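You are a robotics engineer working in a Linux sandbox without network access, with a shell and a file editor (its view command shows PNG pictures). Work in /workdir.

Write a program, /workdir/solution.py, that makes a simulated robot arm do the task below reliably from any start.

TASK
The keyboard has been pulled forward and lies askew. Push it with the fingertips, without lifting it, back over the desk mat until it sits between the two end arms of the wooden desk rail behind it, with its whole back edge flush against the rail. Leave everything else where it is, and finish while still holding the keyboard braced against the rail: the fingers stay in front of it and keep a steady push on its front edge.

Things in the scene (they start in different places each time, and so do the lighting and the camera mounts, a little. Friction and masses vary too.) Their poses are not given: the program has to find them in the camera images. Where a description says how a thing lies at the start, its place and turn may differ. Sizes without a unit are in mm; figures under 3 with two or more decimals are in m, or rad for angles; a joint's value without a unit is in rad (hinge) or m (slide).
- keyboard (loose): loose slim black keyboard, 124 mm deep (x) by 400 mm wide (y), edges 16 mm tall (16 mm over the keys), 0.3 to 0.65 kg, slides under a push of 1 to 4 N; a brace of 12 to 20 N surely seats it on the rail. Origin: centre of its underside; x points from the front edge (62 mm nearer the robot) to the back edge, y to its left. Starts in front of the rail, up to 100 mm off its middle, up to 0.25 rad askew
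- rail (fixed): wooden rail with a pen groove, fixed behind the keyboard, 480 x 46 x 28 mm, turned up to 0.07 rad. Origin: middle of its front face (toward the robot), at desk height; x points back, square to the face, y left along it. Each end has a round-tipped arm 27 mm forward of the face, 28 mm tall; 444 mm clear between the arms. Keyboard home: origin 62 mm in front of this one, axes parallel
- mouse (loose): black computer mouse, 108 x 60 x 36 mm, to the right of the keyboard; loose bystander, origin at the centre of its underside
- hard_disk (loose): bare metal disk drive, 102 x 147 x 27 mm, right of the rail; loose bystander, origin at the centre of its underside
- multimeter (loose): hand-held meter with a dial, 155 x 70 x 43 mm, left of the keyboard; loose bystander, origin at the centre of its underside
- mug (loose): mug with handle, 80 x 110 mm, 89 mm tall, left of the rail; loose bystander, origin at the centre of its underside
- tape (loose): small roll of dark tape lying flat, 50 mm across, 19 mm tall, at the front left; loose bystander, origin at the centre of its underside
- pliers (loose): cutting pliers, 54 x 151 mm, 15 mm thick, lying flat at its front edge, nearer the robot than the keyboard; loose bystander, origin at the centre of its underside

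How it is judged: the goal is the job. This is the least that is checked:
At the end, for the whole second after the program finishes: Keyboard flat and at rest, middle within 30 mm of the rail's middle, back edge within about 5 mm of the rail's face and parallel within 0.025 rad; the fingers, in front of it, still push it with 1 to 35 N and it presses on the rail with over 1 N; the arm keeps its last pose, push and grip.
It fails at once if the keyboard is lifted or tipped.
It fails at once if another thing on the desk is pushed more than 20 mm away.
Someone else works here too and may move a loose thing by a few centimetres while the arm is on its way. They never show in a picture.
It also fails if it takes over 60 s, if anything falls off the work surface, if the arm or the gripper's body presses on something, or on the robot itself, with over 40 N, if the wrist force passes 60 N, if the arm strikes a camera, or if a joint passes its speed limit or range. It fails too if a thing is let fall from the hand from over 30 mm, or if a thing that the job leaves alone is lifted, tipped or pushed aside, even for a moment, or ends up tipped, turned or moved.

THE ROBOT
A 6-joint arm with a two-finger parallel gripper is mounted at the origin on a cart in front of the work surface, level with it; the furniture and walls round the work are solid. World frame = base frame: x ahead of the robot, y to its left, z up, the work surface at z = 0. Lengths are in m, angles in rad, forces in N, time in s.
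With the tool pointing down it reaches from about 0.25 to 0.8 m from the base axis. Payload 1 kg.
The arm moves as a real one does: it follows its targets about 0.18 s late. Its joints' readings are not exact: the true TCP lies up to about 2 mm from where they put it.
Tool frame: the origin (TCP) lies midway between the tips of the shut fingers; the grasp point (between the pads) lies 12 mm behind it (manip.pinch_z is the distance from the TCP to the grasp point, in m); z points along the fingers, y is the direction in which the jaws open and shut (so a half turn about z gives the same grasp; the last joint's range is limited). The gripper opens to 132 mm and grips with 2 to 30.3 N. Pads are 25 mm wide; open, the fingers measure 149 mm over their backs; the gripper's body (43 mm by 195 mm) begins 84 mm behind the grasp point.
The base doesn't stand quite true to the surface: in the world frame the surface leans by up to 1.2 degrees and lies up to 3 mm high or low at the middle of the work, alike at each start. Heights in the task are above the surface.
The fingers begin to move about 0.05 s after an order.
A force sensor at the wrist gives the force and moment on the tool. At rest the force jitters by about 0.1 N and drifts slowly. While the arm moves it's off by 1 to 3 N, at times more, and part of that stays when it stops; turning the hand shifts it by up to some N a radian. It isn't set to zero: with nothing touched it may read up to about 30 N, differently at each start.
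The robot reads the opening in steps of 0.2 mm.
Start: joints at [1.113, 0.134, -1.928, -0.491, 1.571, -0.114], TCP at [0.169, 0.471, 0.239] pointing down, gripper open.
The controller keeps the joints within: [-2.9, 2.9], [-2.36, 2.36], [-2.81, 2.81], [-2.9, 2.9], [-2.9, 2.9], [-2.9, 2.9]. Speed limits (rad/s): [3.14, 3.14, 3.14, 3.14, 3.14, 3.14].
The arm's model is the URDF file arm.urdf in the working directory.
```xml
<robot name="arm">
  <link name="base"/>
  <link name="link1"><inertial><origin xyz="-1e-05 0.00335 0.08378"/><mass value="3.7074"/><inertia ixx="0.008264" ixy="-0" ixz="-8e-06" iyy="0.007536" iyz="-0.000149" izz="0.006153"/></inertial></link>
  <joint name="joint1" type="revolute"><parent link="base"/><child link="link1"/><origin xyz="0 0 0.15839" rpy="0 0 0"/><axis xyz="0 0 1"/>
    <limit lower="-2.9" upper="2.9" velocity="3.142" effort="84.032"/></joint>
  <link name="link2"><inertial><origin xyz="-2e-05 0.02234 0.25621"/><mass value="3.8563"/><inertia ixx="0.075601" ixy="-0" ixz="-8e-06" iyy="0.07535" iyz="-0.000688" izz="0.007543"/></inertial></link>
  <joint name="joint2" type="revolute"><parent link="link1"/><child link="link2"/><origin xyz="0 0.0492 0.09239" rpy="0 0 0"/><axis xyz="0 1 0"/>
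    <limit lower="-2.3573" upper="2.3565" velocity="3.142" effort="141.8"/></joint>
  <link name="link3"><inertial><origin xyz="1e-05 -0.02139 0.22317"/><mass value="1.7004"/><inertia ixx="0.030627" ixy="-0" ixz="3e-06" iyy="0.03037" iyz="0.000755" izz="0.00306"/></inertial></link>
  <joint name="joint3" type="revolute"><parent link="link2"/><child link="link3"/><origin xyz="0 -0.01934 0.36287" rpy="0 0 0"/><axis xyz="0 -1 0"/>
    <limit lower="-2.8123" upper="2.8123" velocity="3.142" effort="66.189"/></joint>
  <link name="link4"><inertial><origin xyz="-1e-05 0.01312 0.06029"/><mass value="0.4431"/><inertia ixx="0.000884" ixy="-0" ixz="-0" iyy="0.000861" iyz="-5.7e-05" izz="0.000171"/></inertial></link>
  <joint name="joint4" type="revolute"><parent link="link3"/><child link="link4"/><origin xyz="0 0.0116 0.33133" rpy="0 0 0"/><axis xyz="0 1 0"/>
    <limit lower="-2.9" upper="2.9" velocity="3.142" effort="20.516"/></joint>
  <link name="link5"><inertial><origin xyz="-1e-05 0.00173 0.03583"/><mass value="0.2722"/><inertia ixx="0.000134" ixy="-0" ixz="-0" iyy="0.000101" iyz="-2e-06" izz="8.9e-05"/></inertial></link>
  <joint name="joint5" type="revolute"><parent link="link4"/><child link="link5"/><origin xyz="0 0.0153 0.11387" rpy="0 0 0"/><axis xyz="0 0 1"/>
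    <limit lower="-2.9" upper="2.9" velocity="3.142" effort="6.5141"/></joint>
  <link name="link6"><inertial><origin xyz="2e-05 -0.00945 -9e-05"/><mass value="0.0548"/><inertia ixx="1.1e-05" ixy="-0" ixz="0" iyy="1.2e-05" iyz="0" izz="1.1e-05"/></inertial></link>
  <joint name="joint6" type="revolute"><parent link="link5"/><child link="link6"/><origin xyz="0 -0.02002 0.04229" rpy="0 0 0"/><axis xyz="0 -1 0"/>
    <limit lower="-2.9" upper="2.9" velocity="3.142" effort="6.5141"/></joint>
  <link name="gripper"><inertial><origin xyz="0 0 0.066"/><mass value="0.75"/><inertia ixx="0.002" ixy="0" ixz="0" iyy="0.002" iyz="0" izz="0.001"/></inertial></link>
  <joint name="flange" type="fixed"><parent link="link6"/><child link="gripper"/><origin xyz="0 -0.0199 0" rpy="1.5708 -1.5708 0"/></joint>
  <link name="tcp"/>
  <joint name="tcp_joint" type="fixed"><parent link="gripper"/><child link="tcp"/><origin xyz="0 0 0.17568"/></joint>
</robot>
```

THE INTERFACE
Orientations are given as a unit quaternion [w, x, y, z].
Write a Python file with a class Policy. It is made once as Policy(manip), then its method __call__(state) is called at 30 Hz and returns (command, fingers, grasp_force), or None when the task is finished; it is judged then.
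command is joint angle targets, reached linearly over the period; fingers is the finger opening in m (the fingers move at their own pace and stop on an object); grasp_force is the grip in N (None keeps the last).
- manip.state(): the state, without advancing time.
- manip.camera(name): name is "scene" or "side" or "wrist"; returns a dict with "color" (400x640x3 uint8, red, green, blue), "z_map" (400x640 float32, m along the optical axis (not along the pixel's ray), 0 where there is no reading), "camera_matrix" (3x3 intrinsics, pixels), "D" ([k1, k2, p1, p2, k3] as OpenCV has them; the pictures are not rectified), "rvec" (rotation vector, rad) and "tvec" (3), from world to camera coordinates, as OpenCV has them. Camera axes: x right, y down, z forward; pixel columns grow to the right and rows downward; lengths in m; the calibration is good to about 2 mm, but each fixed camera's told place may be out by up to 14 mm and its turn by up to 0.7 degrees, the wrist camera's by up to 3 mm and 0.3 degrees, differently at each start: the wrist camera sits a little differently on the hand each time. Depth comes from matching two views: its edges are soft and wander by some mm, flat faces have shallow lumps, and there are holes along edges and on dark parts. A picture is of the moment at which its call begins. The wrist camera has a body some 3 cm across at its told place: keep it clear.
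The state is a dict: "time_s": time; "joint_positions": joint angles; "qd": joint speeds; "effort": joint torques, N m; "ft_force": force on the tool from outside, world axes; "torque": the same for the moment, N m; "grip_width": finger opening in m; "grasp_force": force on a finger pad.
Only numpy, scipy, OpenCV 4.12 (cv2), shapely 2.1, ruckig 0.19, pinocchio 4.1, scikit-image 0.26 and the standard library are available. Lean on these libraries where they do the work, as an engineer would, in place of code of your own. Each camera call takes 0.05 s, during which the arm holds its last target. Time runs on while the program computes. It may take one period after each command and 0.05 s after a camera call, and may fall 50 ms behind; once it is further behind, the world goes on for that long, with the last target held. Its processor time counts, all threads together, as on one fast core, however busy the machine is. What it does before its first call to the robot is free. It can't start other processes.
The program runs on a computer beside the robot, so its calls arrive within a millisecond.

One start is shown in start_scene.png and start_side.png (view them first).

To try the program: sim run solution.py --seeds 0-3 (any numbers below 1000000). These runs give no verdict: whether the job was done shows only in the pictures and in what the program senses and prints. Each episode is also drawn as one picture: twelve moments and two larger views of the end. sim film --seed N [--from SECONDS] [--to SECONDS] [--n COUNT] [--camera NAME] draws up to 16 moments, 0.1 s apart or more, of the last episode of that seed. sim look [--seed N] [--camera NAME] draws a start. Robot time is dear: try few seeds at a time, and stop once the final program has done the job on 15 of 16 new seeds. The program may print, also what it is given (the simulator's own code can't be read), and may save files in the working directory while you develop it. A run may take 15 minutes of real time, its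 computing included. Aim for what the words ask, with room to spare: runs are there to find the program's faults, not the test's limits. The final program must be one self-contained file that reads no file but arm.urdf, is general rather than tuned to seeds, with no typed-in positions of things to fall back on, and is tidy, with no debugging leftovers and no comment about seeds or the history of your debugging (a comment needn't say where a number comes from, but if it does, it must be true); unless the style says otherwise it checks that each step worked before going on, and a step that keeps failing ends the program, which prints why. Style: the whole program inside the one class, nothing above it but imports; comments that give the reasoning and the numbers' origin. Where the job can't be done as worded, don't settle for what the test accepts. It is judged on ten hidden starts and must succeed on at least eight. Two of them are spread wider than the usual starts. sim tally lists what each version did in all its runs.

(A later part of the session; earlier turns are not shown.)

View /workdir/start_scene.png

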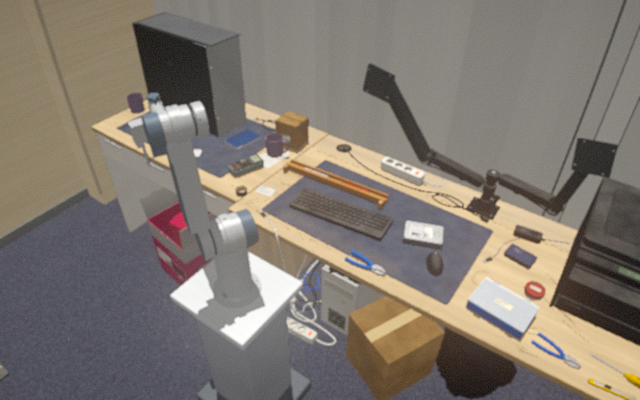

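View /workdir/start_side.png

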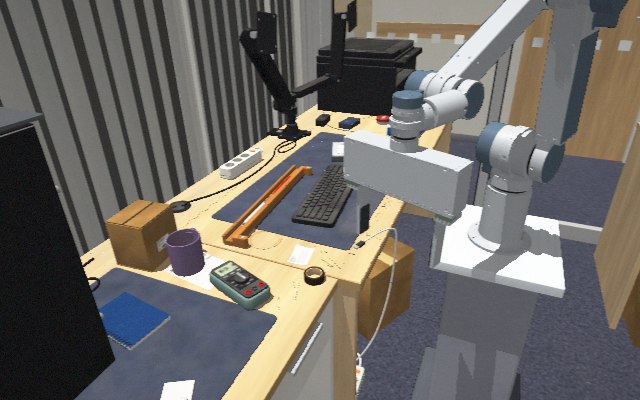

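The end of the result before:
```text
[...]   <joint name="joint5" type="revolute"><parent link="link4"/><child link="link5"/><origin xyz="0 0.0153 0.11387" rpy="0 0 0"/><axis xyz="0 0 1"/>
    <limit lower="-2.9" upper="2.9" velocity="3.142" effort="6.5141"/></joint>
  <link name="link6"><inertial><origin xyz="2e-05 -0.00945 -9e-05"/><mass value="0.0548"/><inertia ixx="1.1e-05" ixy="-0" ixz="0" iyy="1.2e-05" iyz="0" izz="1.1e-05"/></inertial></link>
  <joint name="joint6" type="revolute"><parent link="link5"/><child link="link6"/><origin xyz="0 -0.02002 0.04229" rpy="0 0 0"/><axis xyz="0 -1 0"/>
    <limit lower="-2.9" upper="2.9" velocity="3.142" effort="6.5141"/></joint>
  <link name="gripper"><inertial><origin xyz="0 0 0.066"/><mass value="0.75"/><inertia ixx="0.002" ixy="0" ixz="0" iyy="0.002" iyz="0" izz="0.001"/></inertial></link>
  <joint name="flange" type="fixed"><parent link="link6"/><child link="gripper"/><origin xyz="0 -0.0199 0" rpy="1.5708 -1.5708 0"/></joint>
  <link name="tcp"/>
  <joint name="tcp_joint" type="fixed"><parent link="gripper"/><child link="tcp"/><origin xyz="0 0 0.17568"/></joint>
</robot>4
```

```bash
cd /workdir; sim run --help; sim look --help; sim film --help; ls pics; sim look --seed 1 --camera wrist; sim look --seed 2; python3 -c "import matplotlib; print('mpl')"; python3 -c "import pinocchio, cv2, ruckig; print('ok')"
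```

```text
usage: sim run [-h] [--seeds SEEDS] [--film] program

positional arguments:
  program

options:
  -h, --help     show this help message and exit
  --seeds SEEDS
  --film
usage: sim look [-h] [--seed SEED] [--camera CAMERA]

options:
  -h, --help       show this help message and exit
  --seed SEED
  --camera CAMERA
usage: sim film [-h] [--seed SEED] [--from START] [--to STOP] [--n N]
                [--camera CAMERA]

options:
  -h, --help       show this help message and exit
  --seed SEED
  --from START
  --to STOP
  --n N
  --camera CAMERA
picture: /workdir/pics/look_1.png
picture: /workdir/pics/look_2.png
ok
Traceback (most recent call last):
  File "<string>", line 1, in <module>
    import matplotlib; print('mpl')
    ^^^^^^^^^^^^^^^^^
ModuleNotFoundError: No module named 'matplotlib'
```

View /workdir/pics/look_1.png

View /workdir/pics/look_2.png

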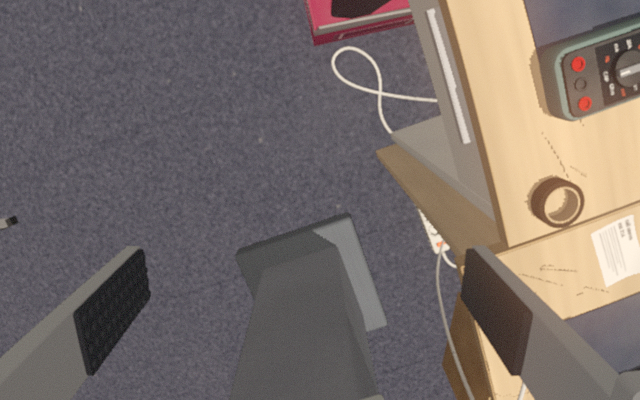

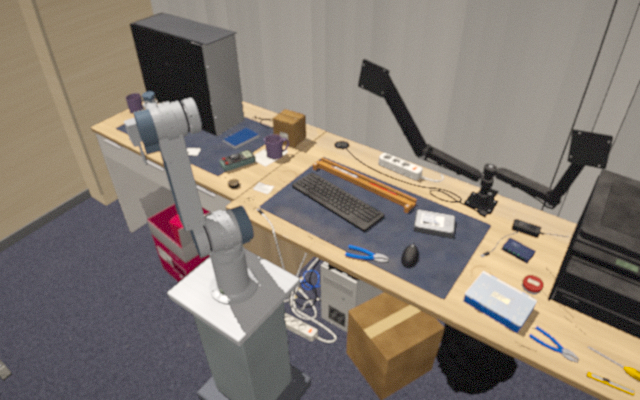

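```bash
cd /workdir; mkdir -p dev; cat > dev/p0.py <<'E'
import numpy as np, pickle, cv2, pinocchio as pin
class Policy:
    def __init__(s, manip):
        s.m=manip
        print([a for a in dir(manip) if not a.startswith('_')], manip.pinch_z)
    def __call__(s, st):
        d={n:s.m.camera(n) for n in ('scene','side','wrist')}
        d['st']=st
        print(st)
        pickle.dump(d,open('dev/d0.pkl','wb'))
        return None
E
sim run dev/p0.py --seeds 0
cat > dev/a0.py <<'E'
import numpy as np, pickle, cv2, pinocchio as pin
np.set_printoptions(precision=4,suppress=True)
d=pickle.load(open('dev/d0.pkl','rb'))
m=pin.buildModelFromUrdf('arm.urdf');da=m.createData()
pin.framesForwardKinematics(m,da,np.array(d['st']['joint_positions']))
T=da.oMf[m.getFrameId('tcp')].homogeneous;print(T)
for n in ('scene','side','wrist'):
    c=d[n];R=cv2.Rodrigues(np.array(c['rvec']))[0];W=np.eye(4);W[:3,:3]=R.T;W[:3,3]=-R.T@np.ravel(c['tvec'])
    print(n,c['camera_matrix'],c['D'],W,sep='\n')
print(np.linalg.inv(T)@W)
ims=[]
for n in ('scene','side','wrist'):
    c=d[n];z=c['z_map'];print(z[z>0].min(),z.max())
    v=cv2.applyColorMap(np.clip(z/(2 if n!='wrist' else 1.2)*255,0,255).astype('u1'),cv2.COLORMAP_TURBO);v[z==0]=0
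    ims.append(np.hstack([c['color'][...,::-1],v]))
cv2.imwrite('dev/v.png',np.vstack(ims))
E
python3 dev/a0.py
```

View /workdir/dev/v.png

```text
seed 0: ran (1.45 s)
  peaks (forces smoothed over 0.04 s; joint_speed as a share of its limit): {'wrist_N': 0.03, 'joint_speed': 0.0}
  printed:
    ['Unreachable', 'camera', 'pinch_z', 'state'] 0.0115
    {'time_s': 0.0, 'joint_positions': array([ 1.11320251,  0.1344838 , -1.92832262, -0.49062389,  1.57080175,
           -0.11380498]), 'qd': array([ 0.00044713, -0.00028755,  0.00393653, -0.00095661, -0.00040557,
            0.00031135]), 'effort': array([-7.30459346e-02, -1.24050669e+01,  1.26405974e+01, -1.94136892e+00,
           -4.71412379e-03,  2.90403197e-03]), 'ft_force': array([  5.32263513,  10.31808978, -17.28841244]), 'torque': array([ 0.25493872, -0.31936536, -0.11154229]), 'grasp_force': 0.0, 'grip_width': 0.131868}
1 run
[[ 0.3371  0.9415 -0.0006  0.1684]
 [ 0.9415 -0.3371 -0.0012  0.4705]
 [-0.0014 -0.0002 -1.      0.238 ]
 [ 0.      0.      0.      1.    ]]
scene
[[463.4416   0.     329.5045]
 [  0.     463.4416 199.5962]
 [  0.       0.       1.    ]]
[-0.0893  0.      0.      0.      0.    ]
[[ 0.548  -0.5455  0.6341 -0.6378]
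 [-0.8355 -0.3216  0.4455 -0.8289]
 [-0.0391 -0.7739 -0.6321  1.1747]
 [ 0.      0.      0.      1.    ]]
side
[[425.1086   0.     319.9338]
 [  0.     425.1086 191.5322]
 [  0.       0.       1.    ]]
[0.0004 0.     0.     0.     0.    ]
[[-0.9141 -0.1817  0.3625  0.0296]
 [-0.4054  0.4242 -0.8098  1.058 ]
 [-0.0067 -0.8872 -0.4614  0.6384]
 [ 0.      0.      0.      1.    ]]
wrist
[[412.3044   0.     315.4943]
 [  0.     412.3044 197.7504]
 [  0.       0.       1.    ]]
[-0.1034  0.      0.      0.      0.    ]
[[ 0.9416 -0.3238 -0.0919  0.1965]
 [-0.3366 -0.905  -0.2602  0.5408]
 [ 0.0011  0.2759 -0.9612  0.3921]
 [ 0.      0.      0.      1.    ]]
[[ 0.0005 -0.9616 -0.2746  0.0754]
 [ 1.      0.0001  0.0013  0.0027]
 [-0.0012 -0.2746  0.9616 -0.1542]
 [ 0.      0.      0.      1.    ]]
1.0613403 3.062583
0.5542422 3.8838086
0.07590448 1.3979754
```

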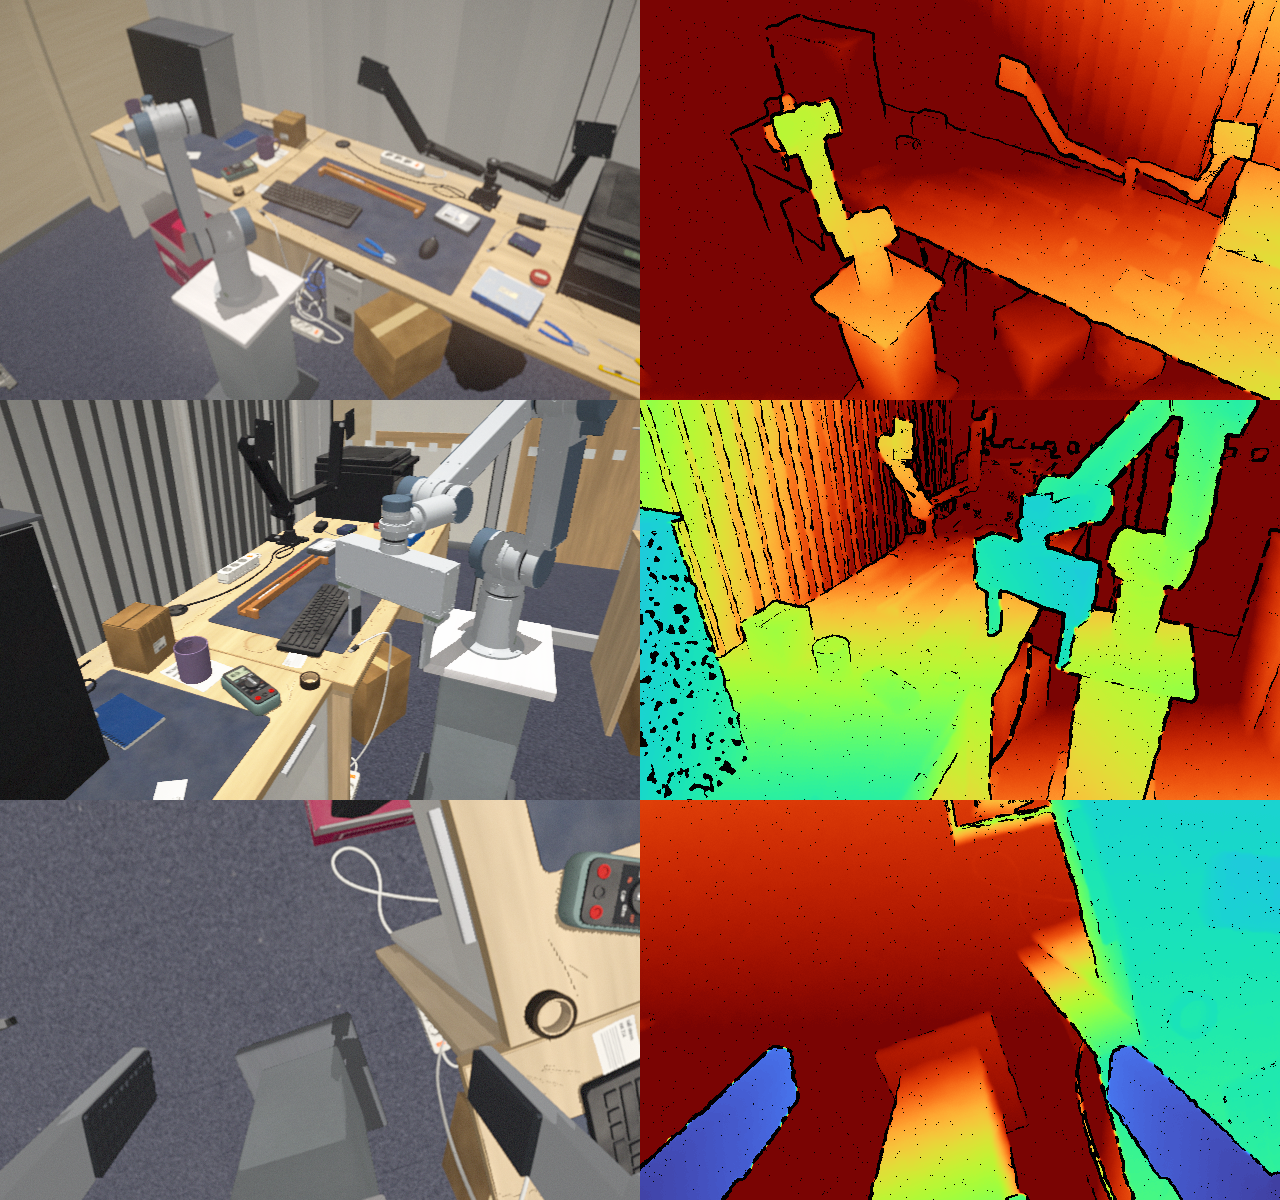

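```bash
cd /workdir; cat > dev/p1.py <<'E'
import numpy as np, pickle, cv2, pinocchio as pin, time
class Policy:
    def __init__(s, manip):
        s.m=manip
        s.M=pin.buildModelFromUrdf('arm.urdf');s.D=s.M.createData();s.f=s.M.getFrameId('tcp')
        s.g=s.run()
    def ik(s,p,yaw,q,tilt=0):
        R=pin.rpy.rpyToMatrix(0,0,yaw)@pin.rpy.rpyToMatrix(0,-tilt,0)@np.diag([1,-1,-1.]);q=q.copy()
        for i in range(100):
            pin.framesForwardKinematics(s.M,s.D,q);T=s.D.oMf[s.f]
            e=np.r_[p-T.translation,pin.log3(R@T.rotation.T)]
            J=pin.computeFrameJacobian(s.M,s.D,q,s.f,pin.LOCAL_WORLD_ALIGNED)
            dq=np.linalg.solve(J.T@J+1e-5*np.eye(6),J.T@e);q+=dq*min(1,.3/max(abs(dq).max(),1e-9))
        print(q,np.abs(e).max())
        return q
    def run(s):
        q=s.st['joint_positions'].copy()
        out=[{n:s.m.camera(n) for n in ('scene','side')}]
        for p,tilt in (([.45,0,.32],0.1),):
            q1=s.ik(np.array(p),0,q,tilt);n=int(30*max(1,abs(q1-q).max()*1.6))
            for i in range(n):
                u=(i+1)/n;u=u**3*(10-15*u+6*u*u);yield q+(q1-q)*u,.132,10
            q=q1
            for i in range(15): yield q,.132,10
            d={n:s.m.camera(n) for n in ('scene','side','wrist')};d['st']=s.st;out.append(d)
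        k=int(abs(s.st['ft_force'][0])*1000)
        pickle.dump(out,open(f'dev/e_{k}.pkl','wb'));print(k)
    def __call__(s, st):
        s.st=st
        return next(s.g,None)
E
sim run dev/p1.py --seeds 0-5
cat > dev/a1.py <<'E'
import numpy as np, pickle, cv2, glob
def ortho(c,z=0.008,res=.002):
    xs=np.arange(.95,.2,-res);ys=np.arange(.6,-.6,-res)
    X,Y=np.meshgrid(xs,ys,indexing='ij');P=np.c_[X.ravel(),Y.ravel(),np.full(X.size,z)]
    uv=cv2.projectPoints(P,np.array(c['rvec']),np.array(c['tvec']),c['camera_matrix'],np.array(c['D']))[0].reshape(*X.shape,2).astype('f4')
    return cv2.remap(c['color'],uv,None,cv2.INTER_LINEAR)[...,::-1]
def cloud(c):
    v,u=np.mgrid[:400,:640]
    n=cv2.undistortPoints(np.c_[u.ravel(),v.ravel()].astype('f4')[:,None],c['camera_matrix'],np.array(c['D'])).reshape(400,640,2)
    P=np.dstack([n,np.ones((400,640))])*c['z_map'][...,None]
    R=cv2.Rodrigues(np.array(c['rvec']))[0]
    return (P-np.ravel(c['tvec']))@R
if __name__=='__main__':
  rows=[];o=[]
  for f in sorted(glob.glob('dev/e_*.pkl')):
    d=pickle.load(open(f,'rb'));c=d[1]['wrist'];P=cloud(c)
    v=cv2.applyColorMap(np.clip((P[...,2]+.01)/.05*255,0,255).astype('u1'),cv2.COLORMAP_TURBO);v[c['z_map']==0]=0
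    rows.append(np.hstack([c['color'][...,::-1],v]));o.append(ortho(d[0]['scene']))
  cv2.imwrite('dev/v.png',np.vstack(rows[:3]));cv2.imwrite('dev/v2.png',np.vstack(rows[3:]))
  cv2.imwrite('dev/v3.png',np.vstack([np.hstack(o[i:i+2]) for i in (0,2,4)]))
E
python3 dev/a1.py
```

View /workdir/dev/v.png

View /workdir/dev/v3.png

```text
seed 0: ran (4.02 s)
  peaks (forces smoothed over 0.04 s; joint_speed as a share of its limit): {'wrist_N': 0.72, 'joint_speed': 0.37}
  printed:
    [-0.13285971 -0.13605151 -1.98578972 -0.37806687  1.58401792 -0.13220735] 5.551115123125783e-17
    6122
seed 1: ran (4.02 s)
  peaks (forces smoothed over 0.04 s; joint_speed as a share of its limit): {'wrist_N': 0.72, 'joint_speed': 0.37}
  printed:
    [-0.13285971 -0.13605151 -1.98578972 -0.37806687  1.58401792 -0.13220735] 5.551115123125783e-17
    669
seed 2: ran (4.02 s)
  peaks (forces smoothed over 0.04 s; joint_speed as a share of its limit): {'wrist_N': 0.72, 'joint_speed': 0.37}
  printed:
    [-0.13285971 -0.13605151 -1.98578972 -0.37806687  1.58401792 -0.13220735] 5.551115123125783e-17
    571
seed 3: ran (4.02 s)
  peaks (forces smoothed over 0.04 s; joint_speed as a share of its limit): {'wrist_N': 0.72, 'joint_speed': 0.37}
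  printed:
    [-0.13285971 -0.13605151 -1.98578972 -0.37806687  1.58401792 -0.13220735] 5.551115123125783e-17
    4822
seed 4: ran (4.02 s)
  peaks (forces smoothed over 0.04 s; joint_speed as a share of its limit): {'wrist_N': 0.72, 'joint_speed': 0.37}
  printed:
    [-0.13285971 -0.13605151 -1.98578972 -0.37806687  1.58401792 -0.13220735] 5.551115123125783e-17
    11968
seed 5: ran (4.02 s)
  peaks (forces smoothed over 0.04 s; joint_speed as a share of its limit): {'wrist_N': 0.72, 'joint_speed': 0.37}
  printed:
    [-0.13285971 -0.13605151 -1.98578972 -0.37806687  1.58401792 -0.13220735] 6.249402463415734e-17
    2859
seed 0 drawn, picture: /workdir/pics/film_7_0.png
seed 1 drawn, picture: /workdir/pics/film_7_1.png
seed 2 drawn, picture: /workdir/pics/film_7_2.png
seed 3 drawn, picture: /workdir/pics/film_7_3.png
seed 4 drawn, picture: /workdir/pics/film_7_4.png
seed 5 drawn, picture: /workdir/pics/film_7_5.png
6 run
```

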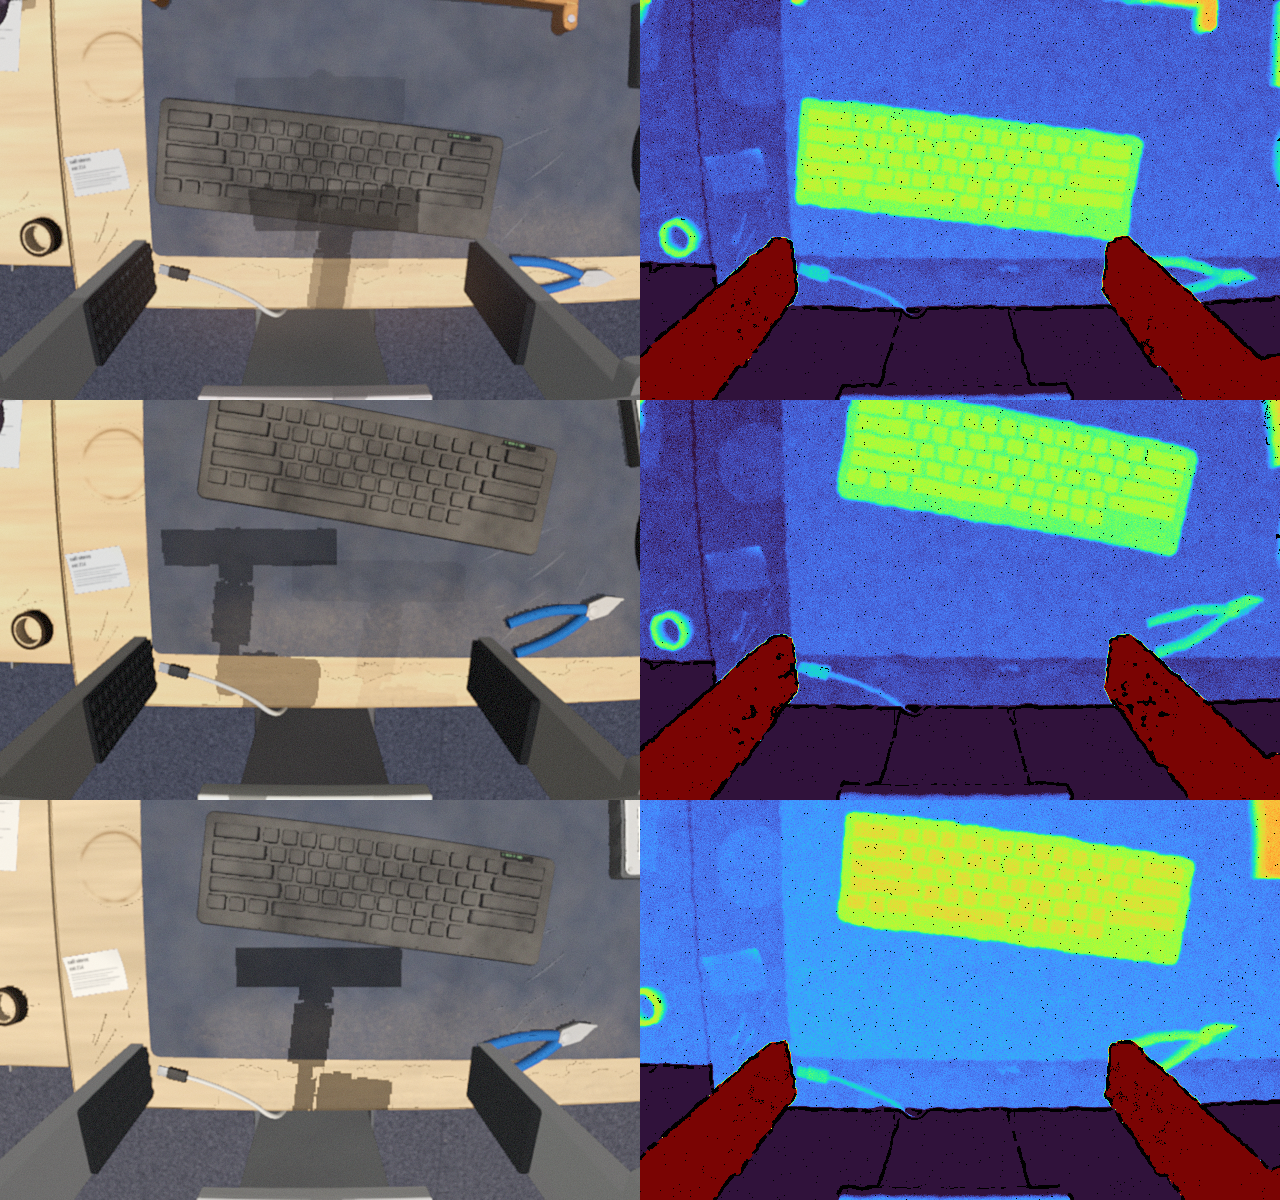

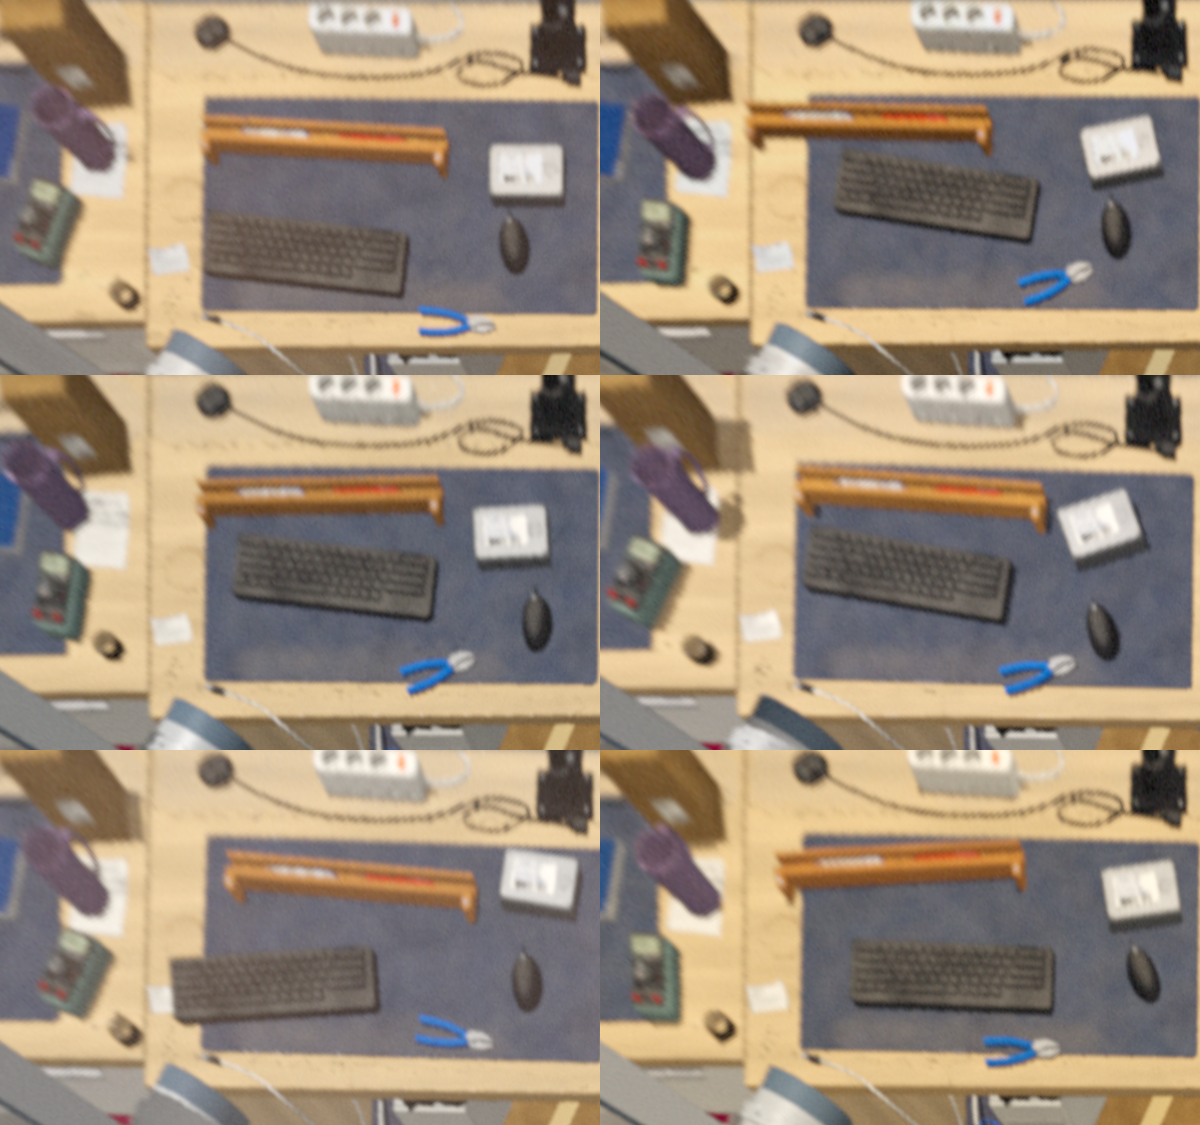

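```bash
cd /workdir; cat > dev/a2.py <<'E'
import sys;sys.path.insert(0,'dev')
from a1 import *
np.set_printoptions(precision=4,suppress=True,linewidth=200)
import pinocchio as pin
m=pin.buildModelFromUrdf('arm.urdf');da=m.createData()
for f in sorted(glob.glob('dev/e_*.pkl')):
    d=pickle.load(open(f,'rb'));c=d[1]['wrist'];P=cloud(c);ok=c['z_map']>0
    Q=P[ok&(abs(P[...,2])<.012)&(P[...,0]>.33)&(abs(P[...,1]+.1)<.25)];k=np.ones(len(Q),bool)
    A=np.c_[Q[:,0]-.5,Q[:,1],np.ones(len(Q))]
    for t in (.005,.003,.002,.0015,.0015):
        w=np.linalg.lstsq(A[k],Q[k,2],rcond=None)[0];k=abs(A@w-Q[:,2])<t
    h=P[...,2]-(w[0]*(P[...,0]-.5)+w[1]*P[...,1]+w[2])
    print(f,w,(A@w-Q[:,2])[k].std(),np.histogram(h[ok]*1000,np.arange(-4.5,20))[0]//100)
    pin.framesForwardKinematics(m,da,d[1]['st']['joint_positions']);T=da.oMf[m.getFrameId('tcp')]
    F=(P[ok&(c['z_map']<.2)]-T.translation)@T.rotation
    print('  tcp',T.translation)
    for z in (-.003,-.008,-.015,-.03,-.05):
        S=F[(abs(F[:,2]-z)<.001)&(F[:,1]>0)]
        if len(S):print('   ',z,np.percentile(S[:,:2],[2,98],axis=0).T.ravel())
    print('  tip',np.percentile(F[:,2],[99,99.7]))
E
python3 dev/a2.py
python3 -c "
import pickle,glob,cv2
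d=pickle.load(open(sorted(glob.glob('dev/e_*.pkl'))[0],'rb'))
cv2.imwrite('dev/v.png',cv2.resize(d[1]['side']['color'][...,::-1],None,fx=2,fy=2))"
```

View /workdir/dev/v.png

```text
dev/e_11968.pkl [-0.0053  0.0015 -0.0036] 0.0007242036089278397 [109 191 182 258 368 216  47   9   6   5   4   5   5   5   5   5   6   6  10  36  67  59  41  53]
  tcp [0.4501 0.0003 0.3201]
    -0.003 [-0.0209  0.0134  0.0657  0.082 ]
    -0.008 [-0.009   0.0132  0.0659  0.0772]
    -0.015 [-0.0108  0.0132  0.0656  0.075 ]
    -0.03 [-0.0138  0.0132  0.0659  0.0787]
    -0.05 [-0.011   0.0134  0.0663  0.0776]
  tip [0.0018 0.0132]
dev/e_2859.pkl [-0.0029  0.0007 -0.0042] 0.0007230789176805425 [112 190 184 249 354 206  47   8   5   4   4   4   4   4   4   5   6   7  12  39  71  60  43  58]
  tcp [0.4501 0.0003 0.3201]
    -0.003 [-0.0121  0.0142  0.0669  0.0849]
    -0.008 [-0.0091  0.0142  0.0668  0.0766]
    -0.015 [-0.03    0.014   0.067   0.0894]
    -0.03 [-0.013   0.0143  0.0667  0.0797]
    -0.05 [-0.0092  0.0141  0.0669  0.0753]
  tip [0.0009 0.0122]
dev/e_4822.pkl [-0.005   0.0032 -0.0001] 0.0007204501963964606 [117 200 183 247 356 204  44   8   4   4   4   4   4   3   3   4   5   6  13  40  72  61  42  57]
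  tcp [0.4501 0.0003 0.3201]
    -0.003 [-0.0275  0.0128  0.0664  0.0821]
    -0.008 [-0.0203  0.0128  0.0661  0.0866]
    -0.015 [-0.0167  0.0125  0.066   0.086 ]
    -0.03 [-0.0234  0.0125  0.066   0.0849]
    -0.05 [-0.0116  0.0126  0.0659  0.0748]
  tip [-0.0005  0.0132]
dev/e_571.pkl [-0.0035 -0.0014 -0.0021] 0.0007248330247138371 [115 198 185 244 347 204  46   9   5   5   4   5   5   4   5   6   7   8  14  42  73  61  43  57]
  tcp [0.4501 0.0003 0.3201]
    -0.003 [-0.0265  0.0102  0.0666  0.0802]
    -0.008 [-0.0127  0.0104  0.0663  0.0772]
    -0.015 [-0.0169  0.0103  0.0663  0.0875]
    -0.03 [-0.0127  0.0101  0.0661  0.0827]
    -0.05 [-0.0126  0.0099  0.0662  0.0736]
  tip [0.0007 0.0128]
dev/e_6122.pkl [-0.0048  0.0049 -0.0023] 0.0007221127574886305 [107 180 175 261 385 222  48   9   5   4   4   4   4   4   4   5   7   8  12  38  69  59  42  53]
  tcp [0.4501 0.0003 0.3201]
    -0.003 [-0.0155  0.0104  0.0673  0.0845]
    -0.008 [-0.0175  0.0105  0.0671  0.0866]
    -0.015 [-0.0162  0.0105  0.0668  0.0764]
    -0.03 [-0.013   0.0108  0.0669  0.078 ]
    -0.05 [-0.0122  0.0108  0.067   0.0768]
  tip [0.0004 0.0137]
dev/e_669.pkl [-0.005   0.002  -0.0013] 0.0007228074626619967 [119 195 179 261 380 216  48   8   4   3   3   4   3   3   3   4   4   5  12  37  68  57  41  55]
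  tcp [0.4501 0.0003 0.3201]
    -0.003 [-0.0332  0.0118  0.0639  0.0796]
    -0.008 [-0.0114  0.0115  0.0637  0.0744]
    -0.015 [-0.0191  0.0117  0.0637  0.075 ]
    -0.03 [-0.0165  0.0114  0.0637  0.074 ]
    -0.05 [-0.0116  0.0115  0.0639  0.0724]
  tip [-0.0002  0.0107]
```

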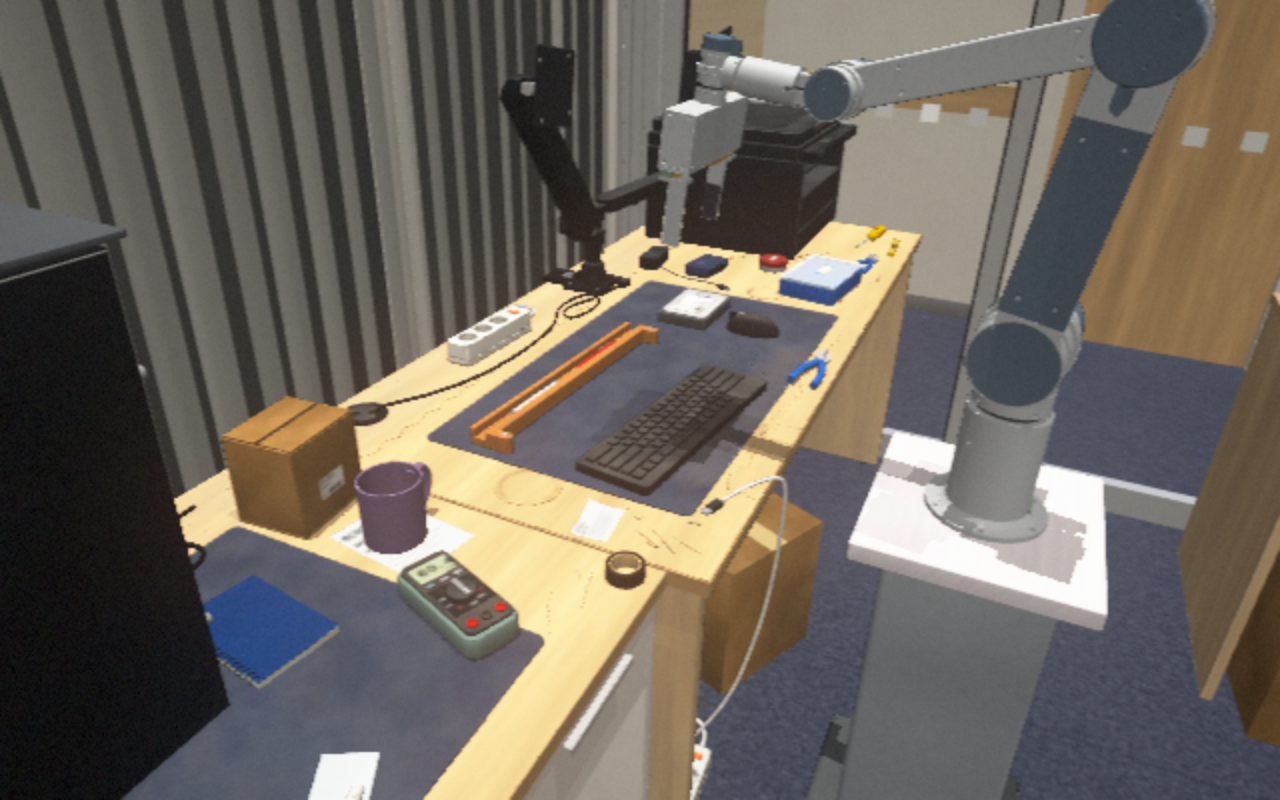

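```bash
cd /workdir; cat > dev/core.py <<'E'
import cv2
import numpy as np
import pinocchio as pin
import ruckig
import shapely
from scipy import ndimage, optimize


class Policy:
    DT = 1 / 30
    KB_X, KB_Y = 0.062, 0.200
    ARM_LENGTH, ARM_GAP, RAIL_Y, RAIL_DEPTH = 0.027, 0.222, 0.240, 0.046
    OPEN = 0.132
    CELL = 0.002
    MAP_ORIGIN = np.array([0.20, -0.64])
    MAP_SHAPE = (340, 640)
    FAST = (0.5, 1.6)

    def __init__(self, manip):
        self.manip = manip
        self.model = pin.buildModelFromUrdf("arm.urdf")
        self.data = self.model.createData()
        self.tcp = self.model.getFrameId("tcp")
        self.keyboard_shape = shapely.box(-self.KB_X, -self.KB_Y, self.KB_X, self.KB_Y)
        self.rail_shape = shapely.box(-self.ARM_LENGTH, -self.RAIL_Y, self.RAIL_DEPTH, self.RAIL_Y).difference(
            shapely.box(-1, -self.ARM_GAP, 0, self.ARM_GAP))
        self.mat = pin.SE3.Identity()
        self.heights = np.full(self.MAP_SHAPE, np.nan, np.float32)
        self.opening = self.OPEN
        self.rays = None
        self.steps = self.job()

    def __call__(self, state):
        self.state = state
        q = next(self.steps, None)
        return None if q is None else (q, self.opening, 20.0)

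    @staticmethod
    def place(pose, points):
        c, s = np.cos(pose[2]), np.sin(pose[2])
        return np.asarray(points) @ np.array([[c, s], [-s, c]]) + pose[:2]

    def compose(self, a, b):
        return np.append(self.place(a, b[:2]), a[2] + b[2])

    def relative(self, a, b):
        return np.append(self.place([0, 0, -a[2]], b[:2] - a[:2]), b[2] - a[2])

    def tool(self, q):
        pin.framesForwardKinematics(self.model, self.data, q)
        return self.data.oMf[self.tcp].copy()

    def hand(self, q):
        tool = self.mat.actInv(self.tool(q))
        _, pitch, yaw = pin.rpy.matrixToRpy(tool.rotation @ np.diag([1.0, -1, -1]))
        return np.array([*tool.translation[:2], yaw, tool.translation[2], pitch])

    def command(self, hand):
        x, y, yaw, z, pitch = hand
        goal = self.mat * pin.SE3(pin.rpy.rpyToMatrix(0, pitch, yaw) @ np.diag([1.0, -1, -1]), np.array([x, y, z]))
        for _ in range(3):
            error = pin.log6(self.tool(self.q).actInv(goal)).vector
            jacobian = pin.computeFrameJacobian(self.model, self.data, self.q, self.tcp, pin.LOCAL)
            self.q = self.q + np.linalg.solve(jacobian.T @ jacobian + 1e-5 * np.eye(6), jacobian.T @ error)
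        return self.q

    def move(self, goal, speed=0.5, stop=None):
        request = ruckig.InputParameter(5)
        request.current_position = list(self.hand(self.q))
        request.target_position = list(goal)
        request.max_velocity = [speed, speed, 3 * speed, speed, 3 * speed]
        request.max_acceleration = [1.2, 1.2, 4, 1.2, 4]
        request.max_jerk = [8, 8, 25, 8, 25]
        request.synchronization = ruckig.Synchronization.Phase
        path = ruckig.Trajectory(5)
        ruckig.Ruckig(5).calculate(request, path)
        for t in np.arange(self.DT, path.duration + self.DT, self.DT):
            if stop and stop():
                return False
            yield self.command(path.at_time(min(t, path.duration))[0])
        return True

    def hold(self, seconds):
        forces = []
        for _ in range(round(seconds / self.DT)):
            yield self.q
            forces.append(self.state["ft_force"])
        return np.mean(forces[-4:], axis=0)

    def cloud(self):
        shot = self.manip.camera("wrist")
        depth = shot["z_map"]
        if self.rays is None:
            pixels = np.indices(depth.shape, np.float32)[::-1].reshape(2, -1).T
            flat = cv2.undistortPoints(pixels[:, None].copy(), shot["camera_matrix"], np.asarray(shot["D"]))
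            self.rays = np.c_[flat[:, 0], np.ones(len(flat))]
        points = (self.rays * depth.reshape(-1, 1) - np.ravel(shot["tvec"])) @ cv2.Rodrigues(np.asarray(shot["rvec"]))[0]
        tool = self.tool(self.state["joint_positions"])
        x, y, z = ((points - tool.translation) @ tool.rotation).T
        own = (abs(x) < 0.017) & (abs(abs(y) - self.state["grip_width"] / 2 - 0.004) < 0.009) & (z < -0.001)
        own = cv2.dilate(own.reshape(depth.shape).astype(np.uint8), np.ones((15, 15), np.uint8)).ravel() > 0
        keep = ~own & (depth.ravel() > 0)
        return points[keep], shot["color"].reshape(-1, 3)[keep]

    def fit_mat(self, points, colours):
        near = points[(abs(points[:, 2]) < 0.02) & (colours[:, 2] > 0.9 * colours[:, 0])][::10]
        design = np.c_[near[:, :2], np.ones(len(near))]
        plane = np.array([0, 0, np.percentile(near[:, 2], 35)])
        for band in (0.008, 0.005, 0.003, 0.002, 0.0015, 0.0015):
            flat = abs(design @ plane - near[:, 2]) < band
            plane = np.linalg.lstsq(design[flat], near[flat, 2], rcond=None)[0]
        self.mat = pin.SE3(pin.rpy.rpyToMatrix(plane[1], -plane[0], 0), np.array([0, 0, plane[2]]))

    def height_map(self, points):
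        points = (points - self.mat.translation) @ self.mat.rotation
        cells = np.rint((points[:, :2] - self.MAP_ORIGIN) / self.CELL).astype(int)
        inside = ((cells >= 0) & (cells < self.MAP_SHAPE)).all(1) & (points[:, 2] > -0.03)
        top = np.full(self.MAP_SHAPE, -1, np.float32)
        np.maximum.at(top.ravel(), np.ravel_multi_index(cells[inside].T, self.MAP_SHAPE), points[inside, 2].astype(np.float32))
        top = np.where(top > -1, top, cv2.morphologyEx(top, cv2.MORPH_CLOSE, np.ones((5, 5), np.uint8)))
        top = cv2.medianBlur(top, 3)
        top[top == -1] = np.nan
        self.heights = np.where(np.isnan(top), self.heights, top)
        return top

    def sample(self, grid, points, order=0):
        cells = (np.asarray(points) - self.MAP_ORIGIN) / self.CELL
        return ndimage.map_coordinates(grid, np.moveaxis(cells, -1, 0), order=order, mode="nearest")

    def footprint(self, shape, pose, margin):
        outline = self.place(pose, shape.buffer(margin).exterior.coords)
        cells = np.rint((outline - self.MAP_ORIGIN) / self.CELL * 16).astype(np.int32)
        return cv2.fillPoly(np.zeros(self.MAP_SHAPE, np.uint8), [cells[:, ::-1].copy()], 1, shift=4) > 0

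    def search(self, mask, shape, turn):
        offsets = np.moveaxis(np.mgrid[-45:46, -70:71], 0, -1) * 2 * self.CELL
        image = mask[::2, ::2].astype(np.float32)
        rim = shape.buffer(0.012)
        best = (-1, None)
        for yaw in np.arange(-turn, turn + 0.01, 0.025):
            x, y = np.moveaxis(self.place([0, 0, -yaw], offsets), -1, 0)
            inside = shapely.contains_xy(shape, x, y)
            kernel = (2.0 * inside - shapely.contains_xy(rim, x, y)) / inside.sum()
            score = cv2.filter2D(image, -1, kernel, borderType=cv2.BORDER_CONSTANT)
            if score.max() > best[0]:
                cell = np.unravel_index(score.argmax(), score.shape)
                best = (score.max(), np.append(self.MAP_ORIGIN + np.array(cell) * 2 * self.CELL, yaw))
        return best

    def refine(self, top, shape, pose, level):
        ring = np.array(shapely.orient_polygons(shape).exterior.coords)
        spots, normals = [], []
        for a, b in zip(ring[:-1], ring[1:]):
            length = np.linalg.norm(b - a)
            along = (b - a) / length
            for s in np.arange(0.012, length - 0.010, 0.004):
                spots.append(a + s * along)
                normals.append([along[1], -along[0]])
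        spots, normals = np.array(spots), np.array(normals)
        reach = np.arange(-0.012, 0.0161, 0.001)
        profiles = self.sample(top, self.place(pose, spots[:, None] + reach[:, None] * normals[:, None]))
        high = profiles > level
        seen = high[:, 0] & (profiles[:, -1] < level / 2)
        if seen.sum() < 15:
            return None
        edge = reach[len(reach) - 1 - high[:, ::-1].argmax(1)][seen]
        spots, normals = spots[seen], normals[seen]
        lever = spots[:, 0] * normals[:, 1] - spots[:, 1] * normals[:, 0]
        design = np.c_[normals, lever, np.ones(len(lever))]
        prior = np.array([0.3, 0.3, 0.01, 1.0])
        fit = optimize.least_squares(lambda p: np.r_[design @ p - edge, prior * p], np.zeros(4), loss="soft_l1", f_scale=0.001)
        self.dbg = (seen.sum(), fit.x, np.median(abs(fit.fun)))
        return self.compose(pose, fit.x[:3])
E
cat > dev/x1.txt <<'E'

    def see(self):
        yield from self.move([0.50, 0.0, 0, 0.38, -0.2])
        yield from self.hold(0.4)
        p,c=self.cloud()
        if not hasattr(self,'rail'): self.fit_mat(p,c)
        top=self.height_map(p)
        s,k=self.search((top>0.01)&(top<0.023),self.keyboard_shape,0.5)
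        k=self.refine(top,self.keyboard_shape,k,0.009);d=self.dbg
        if not hasattr(self,'rail'):
            s2,r=self.search((top>0.012)&(top<0.035)&~self.footprint(self.keyboard_shape,k,0.004),self.rail_shape,0.15)
            self.rail=self.refine(top,self.rail_shape,r,0.012);print('rail',s2,self.rail,self.dbg,self.mat.translation)
            v=cv2.applyColorMap(np.clip((np.nan_to_num(top,nan=-1)+.01)/.05*255,0,255).astype('u1'),cv2.COLORMAP_TURBO)
            v=cv2.resize(v,None,fx=2,fy=2,interpolation=0)
            for sh,po in((self.keyboard_shape,k),(self.rail_shape,self.rail)):
                cv2.polylines(v,[(((self.place(po,sh.exterior.coords)-self.MAP_ORIGIN)/self.CELL*2+.5)[:,::-1]*16).astype('i4')],True,(255,255,255),1,shift=4)
            cv2.imwrite('dev/v.png',v[::-1,::-1])
        print(round(self.state['time_s'],1),'kb',s,k,self.relative(self.rail,k),d)
        return k

    def tpush(self,k,off,d,hold=False):
        a=self.compose(k,np.array([-0.062-0.0125-0.012,off,0]))
        yield from self.move([*a,0.05,0])
        yield from self.hold(0.3)
        yield from self.move([*a,0.007,0],0.06)
        f0=yield from self.hold(0.4)
        b=self.compose(a,np.array([0.012,0,0]))
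        yield from self.move([*b,0.007,0],0.05)
        b=self.compose(b,np.array(d));F=[]
        def stop():
            F.append(self.state['ft_force']-f0);return np.linalg.norm(F[-1])>(10 if hold else 15)
        yield from self.move([*b,0.007,0],0.01 if hold else 0.05,stop)
        print('push',off,d,np.array(F)[::8].round(1).tolist())
        if hold:
            for i in range(12):
                yield self.q
                print(self.state['ft_force']-f0,self.hand(self.q),self.hand(self.state['joint_positions']))
            return
        yield from self.hold(0.3)
        top=self.height_map(self.cloud()[0]);print('close',self.refine(top,self.keyboard_shape,self.compose(b,np.array([0.0745,-off,0])),0.009),self.dbg)
        b=self.compose(b,np.array([-0.008,0,0]))
        yield from self.move([*b,0.007,0],0.1)
        yield from self.move([*b,0.06,0])

    def job(self):
        np.set_printoptions(precision=4,suppress=True,linewidth=200)
        self.q=self.state['joint_positions'].copy()
        k=yield from self.see()
        for off,d in ((0,[0.03,-0.02,0]),(0,[0.03,-0.03,0]),(-0.1*np.sign(k[2]),[0.001,0,0]),):
            if off: off=0; r=self.relative(k,self.rail); d=[0.05,0,0]; 
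            if d[1]==0:
                off=0.13*np.sign(-r[2]); d=[0.025,0,0]
            yield from self.tpush(k,off,d)
            k2=yield from self.see();print('   moved',self.relative(k,k2));k=k2
        r=self.relative(k,self.rail)
        yield from self.tpush(k,0,[0.15,0,r[2]],True)
E
cat dev/core.py dev/x1.txt > dev/p2.py; sim run dev/p2.py --seeds 0
```

View /workdir/dev/v.png

```text
seed 0: ran (32.05 s, 0.7 s of it while the program computed)
  peaks (forces smoothed over 0.04 s; joint_speed as a share of its limit): {'wrist_N': 25.55, 'joint_speed': 0.48}
  printed:
    rail 0.8608033 [ 0.6599 -0.1069 -0.0634] (np.int64(248), array([ 0.0001, -0.0029,  0.0116,  0.0022]), np.float64(0.0007844992109763544)) [ 0.      0.     -0.0001]
    1.9 kb 0.9325153 [0.4741 0.0496 0.087 ] [-0.1954  0.1444  0.1504] (np.int64(228), array([-0.0018,  0.0017,  0.012 ,  0.0006]), np.float64(0.0006835640062848466))
    push 0 [0.03, -0.02, 0] [[0.1, -0.2, 0.3], [-0.2, -0.1, 0.1], [-0.7, 0.8, -0.0]]
    close [0.5017 0.0319 0.0874] (np.int64(49), array([-0.004 , -0.    ,  0.0004,  0.0002]), np.float64(0.0007135077968738615))
    9.2 kb 0.9705978 [0.5041 0.0326 0.09  ] [-0.1643  0.1293  0.1534] (np.int64(239), array([ 0.0002,  0.0005, -0.01  ,  0.0004]), np.float64(0.000735436869104224))
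       moved [ 0.0284 -0.0196  0.003 ]
    push 0 [0.03, -0.03, 0] [[-0.2, 0.2, 0.2], [-1.7, 0.2, 1.0], [-0.7, 0.7, 0.2], [-0.9, 0.9, -0.0]]
    close [0.5326 0.005  0.09  ] (np.int64(51), array([-0.0041, -0.    ,  0.0001,  0.0002]), np.float64(0.0006259486599252788))
    16.4 kb 0.97092086 [0.5345 0.009  0.0917] [-0.1325  0.1077  0.1551] (np.int64(242), array([-0.0014,  0.0011, -0.0083,  0.    ]), np.float64(0.00070915593319533))
       moved [ 0.0281 -0.0262  0.0017]
    push 0.13 [0.025, 0, 0] [[0.3, -0.1, -0.1], [0.1, 0.2, -0.0], [-0.5, -0.1, -0.1]]
    close [0.5527 0.0085 0.0359] (np.int64(61), array([-0.0069, -0.0022, -0.0558,  0.0001]), np.float64(0.0005067020278638878))
    23.4 kb 0.96485 [0.5545 0.0068 0.0309] [-0.1124  0.1068  0.0944] (np.int64(242), array([-0.0016, -0.0012,  0.0059,  0.0001]), np.float64(0.0008155857518042631))
       moved [ 0.0197 -0.004  -0.0607]
    push 0 [0.15, 0, np.float64(-0.09437558170681276)] [[-0.2, 0.0, 0.1], [0.0, 0.1, -0.0], [-1.0, 0.2, 0.8], [-1.2, 0.5, 1.1], [-1.2, 0.3, 0.9], [-0.9, 0.2, 0.7], [-1.4, 0.3, 1.4], [-1.0, 0.4, 1.1], [-1.0, 0.3, 1.2], [-1.0, -0.0, 0.9], [-1.0, 0.2, 1.2], [-1.0, 0.5, 1.3], [-1.1, 0.3, 1.2], [-1.2, 0.4, 1.7]]
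    [-10.3259  -1.8277  10.8775] [ 0.515   0.0055  0.0089  0.007  -0.    ] [0.5129 0.0054 0.0108 0.0069 0.0014]
    [-11.8448  -2.3343  12.7065] [ 0.515   0.0055  0.0089  0.007  -0.    ] [0.5129 0.0054 0.0108 0.0069 0.0019]
    [-13.9366  -2.6539  14.6995] [ 0.515   0.0055  0.0089  0.007  -0.    ] [0.513  0.0054 0.0109 0.0068 0.0023]
    [-14.9379  -2.8909  15.7435] [ 0.515   0.0055  0.0089  0.007  -0.    ] [0.513  0.0054 0.0109 0.0068 0.0027]
    [-15.4468  -3.232   16.2873] [ 0.515   0.0055  0.0089  0.007  -0.    ] [0.513  0.0054 0.011  0.0068 0.0029]
    [-16.1734  -3.4579  16.8464] [ 0.515   0.0055  0.0089  0.007  -0.    ] [0.513  0.0054 0.011  0.0068 0.0031]
    [-16.562   -3.3186  17.0926] [ 0.515   0.0055  0.0089  0.007  -0.    ] [0.513  0.0054 0.011  0.0068 0.0032]
    [-16.8104  -3.1692  17.7652] [ 0.515   0.0055  0.0089  0.007  -0.    ] [0.513  0.0054 0.011  0.0068 0.0033]
    [-16.8306  -3.1628  17.8124] [ 0.515   0.0055  0.0089  0.007  -0.    ] [0.513  0.0054 0.011  0.0068 0.0034]
    [-17.1946  -3.301   18.0863] [ 0.515   0.0055  0.0089  0.007  -0.    ] [0.513  0.0054 0.011  0.0068 0.0034]
    [-17.3755  -3.1052  18.1689] [ 0.515   0.0055  0.0089  0.007  -0.    ] [0.513  0.0054 0.011  0.0068 0.0034]
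    [-17.396   -3.2005  18.3071] [ 0.515   0.0055  0.0089  0.007  -0.    ] [0.513  0.0054 0.011  0.0068 0.0035]
seed 0 drawn, picture: /workdir/pics/film_8_0.png
1 run
```

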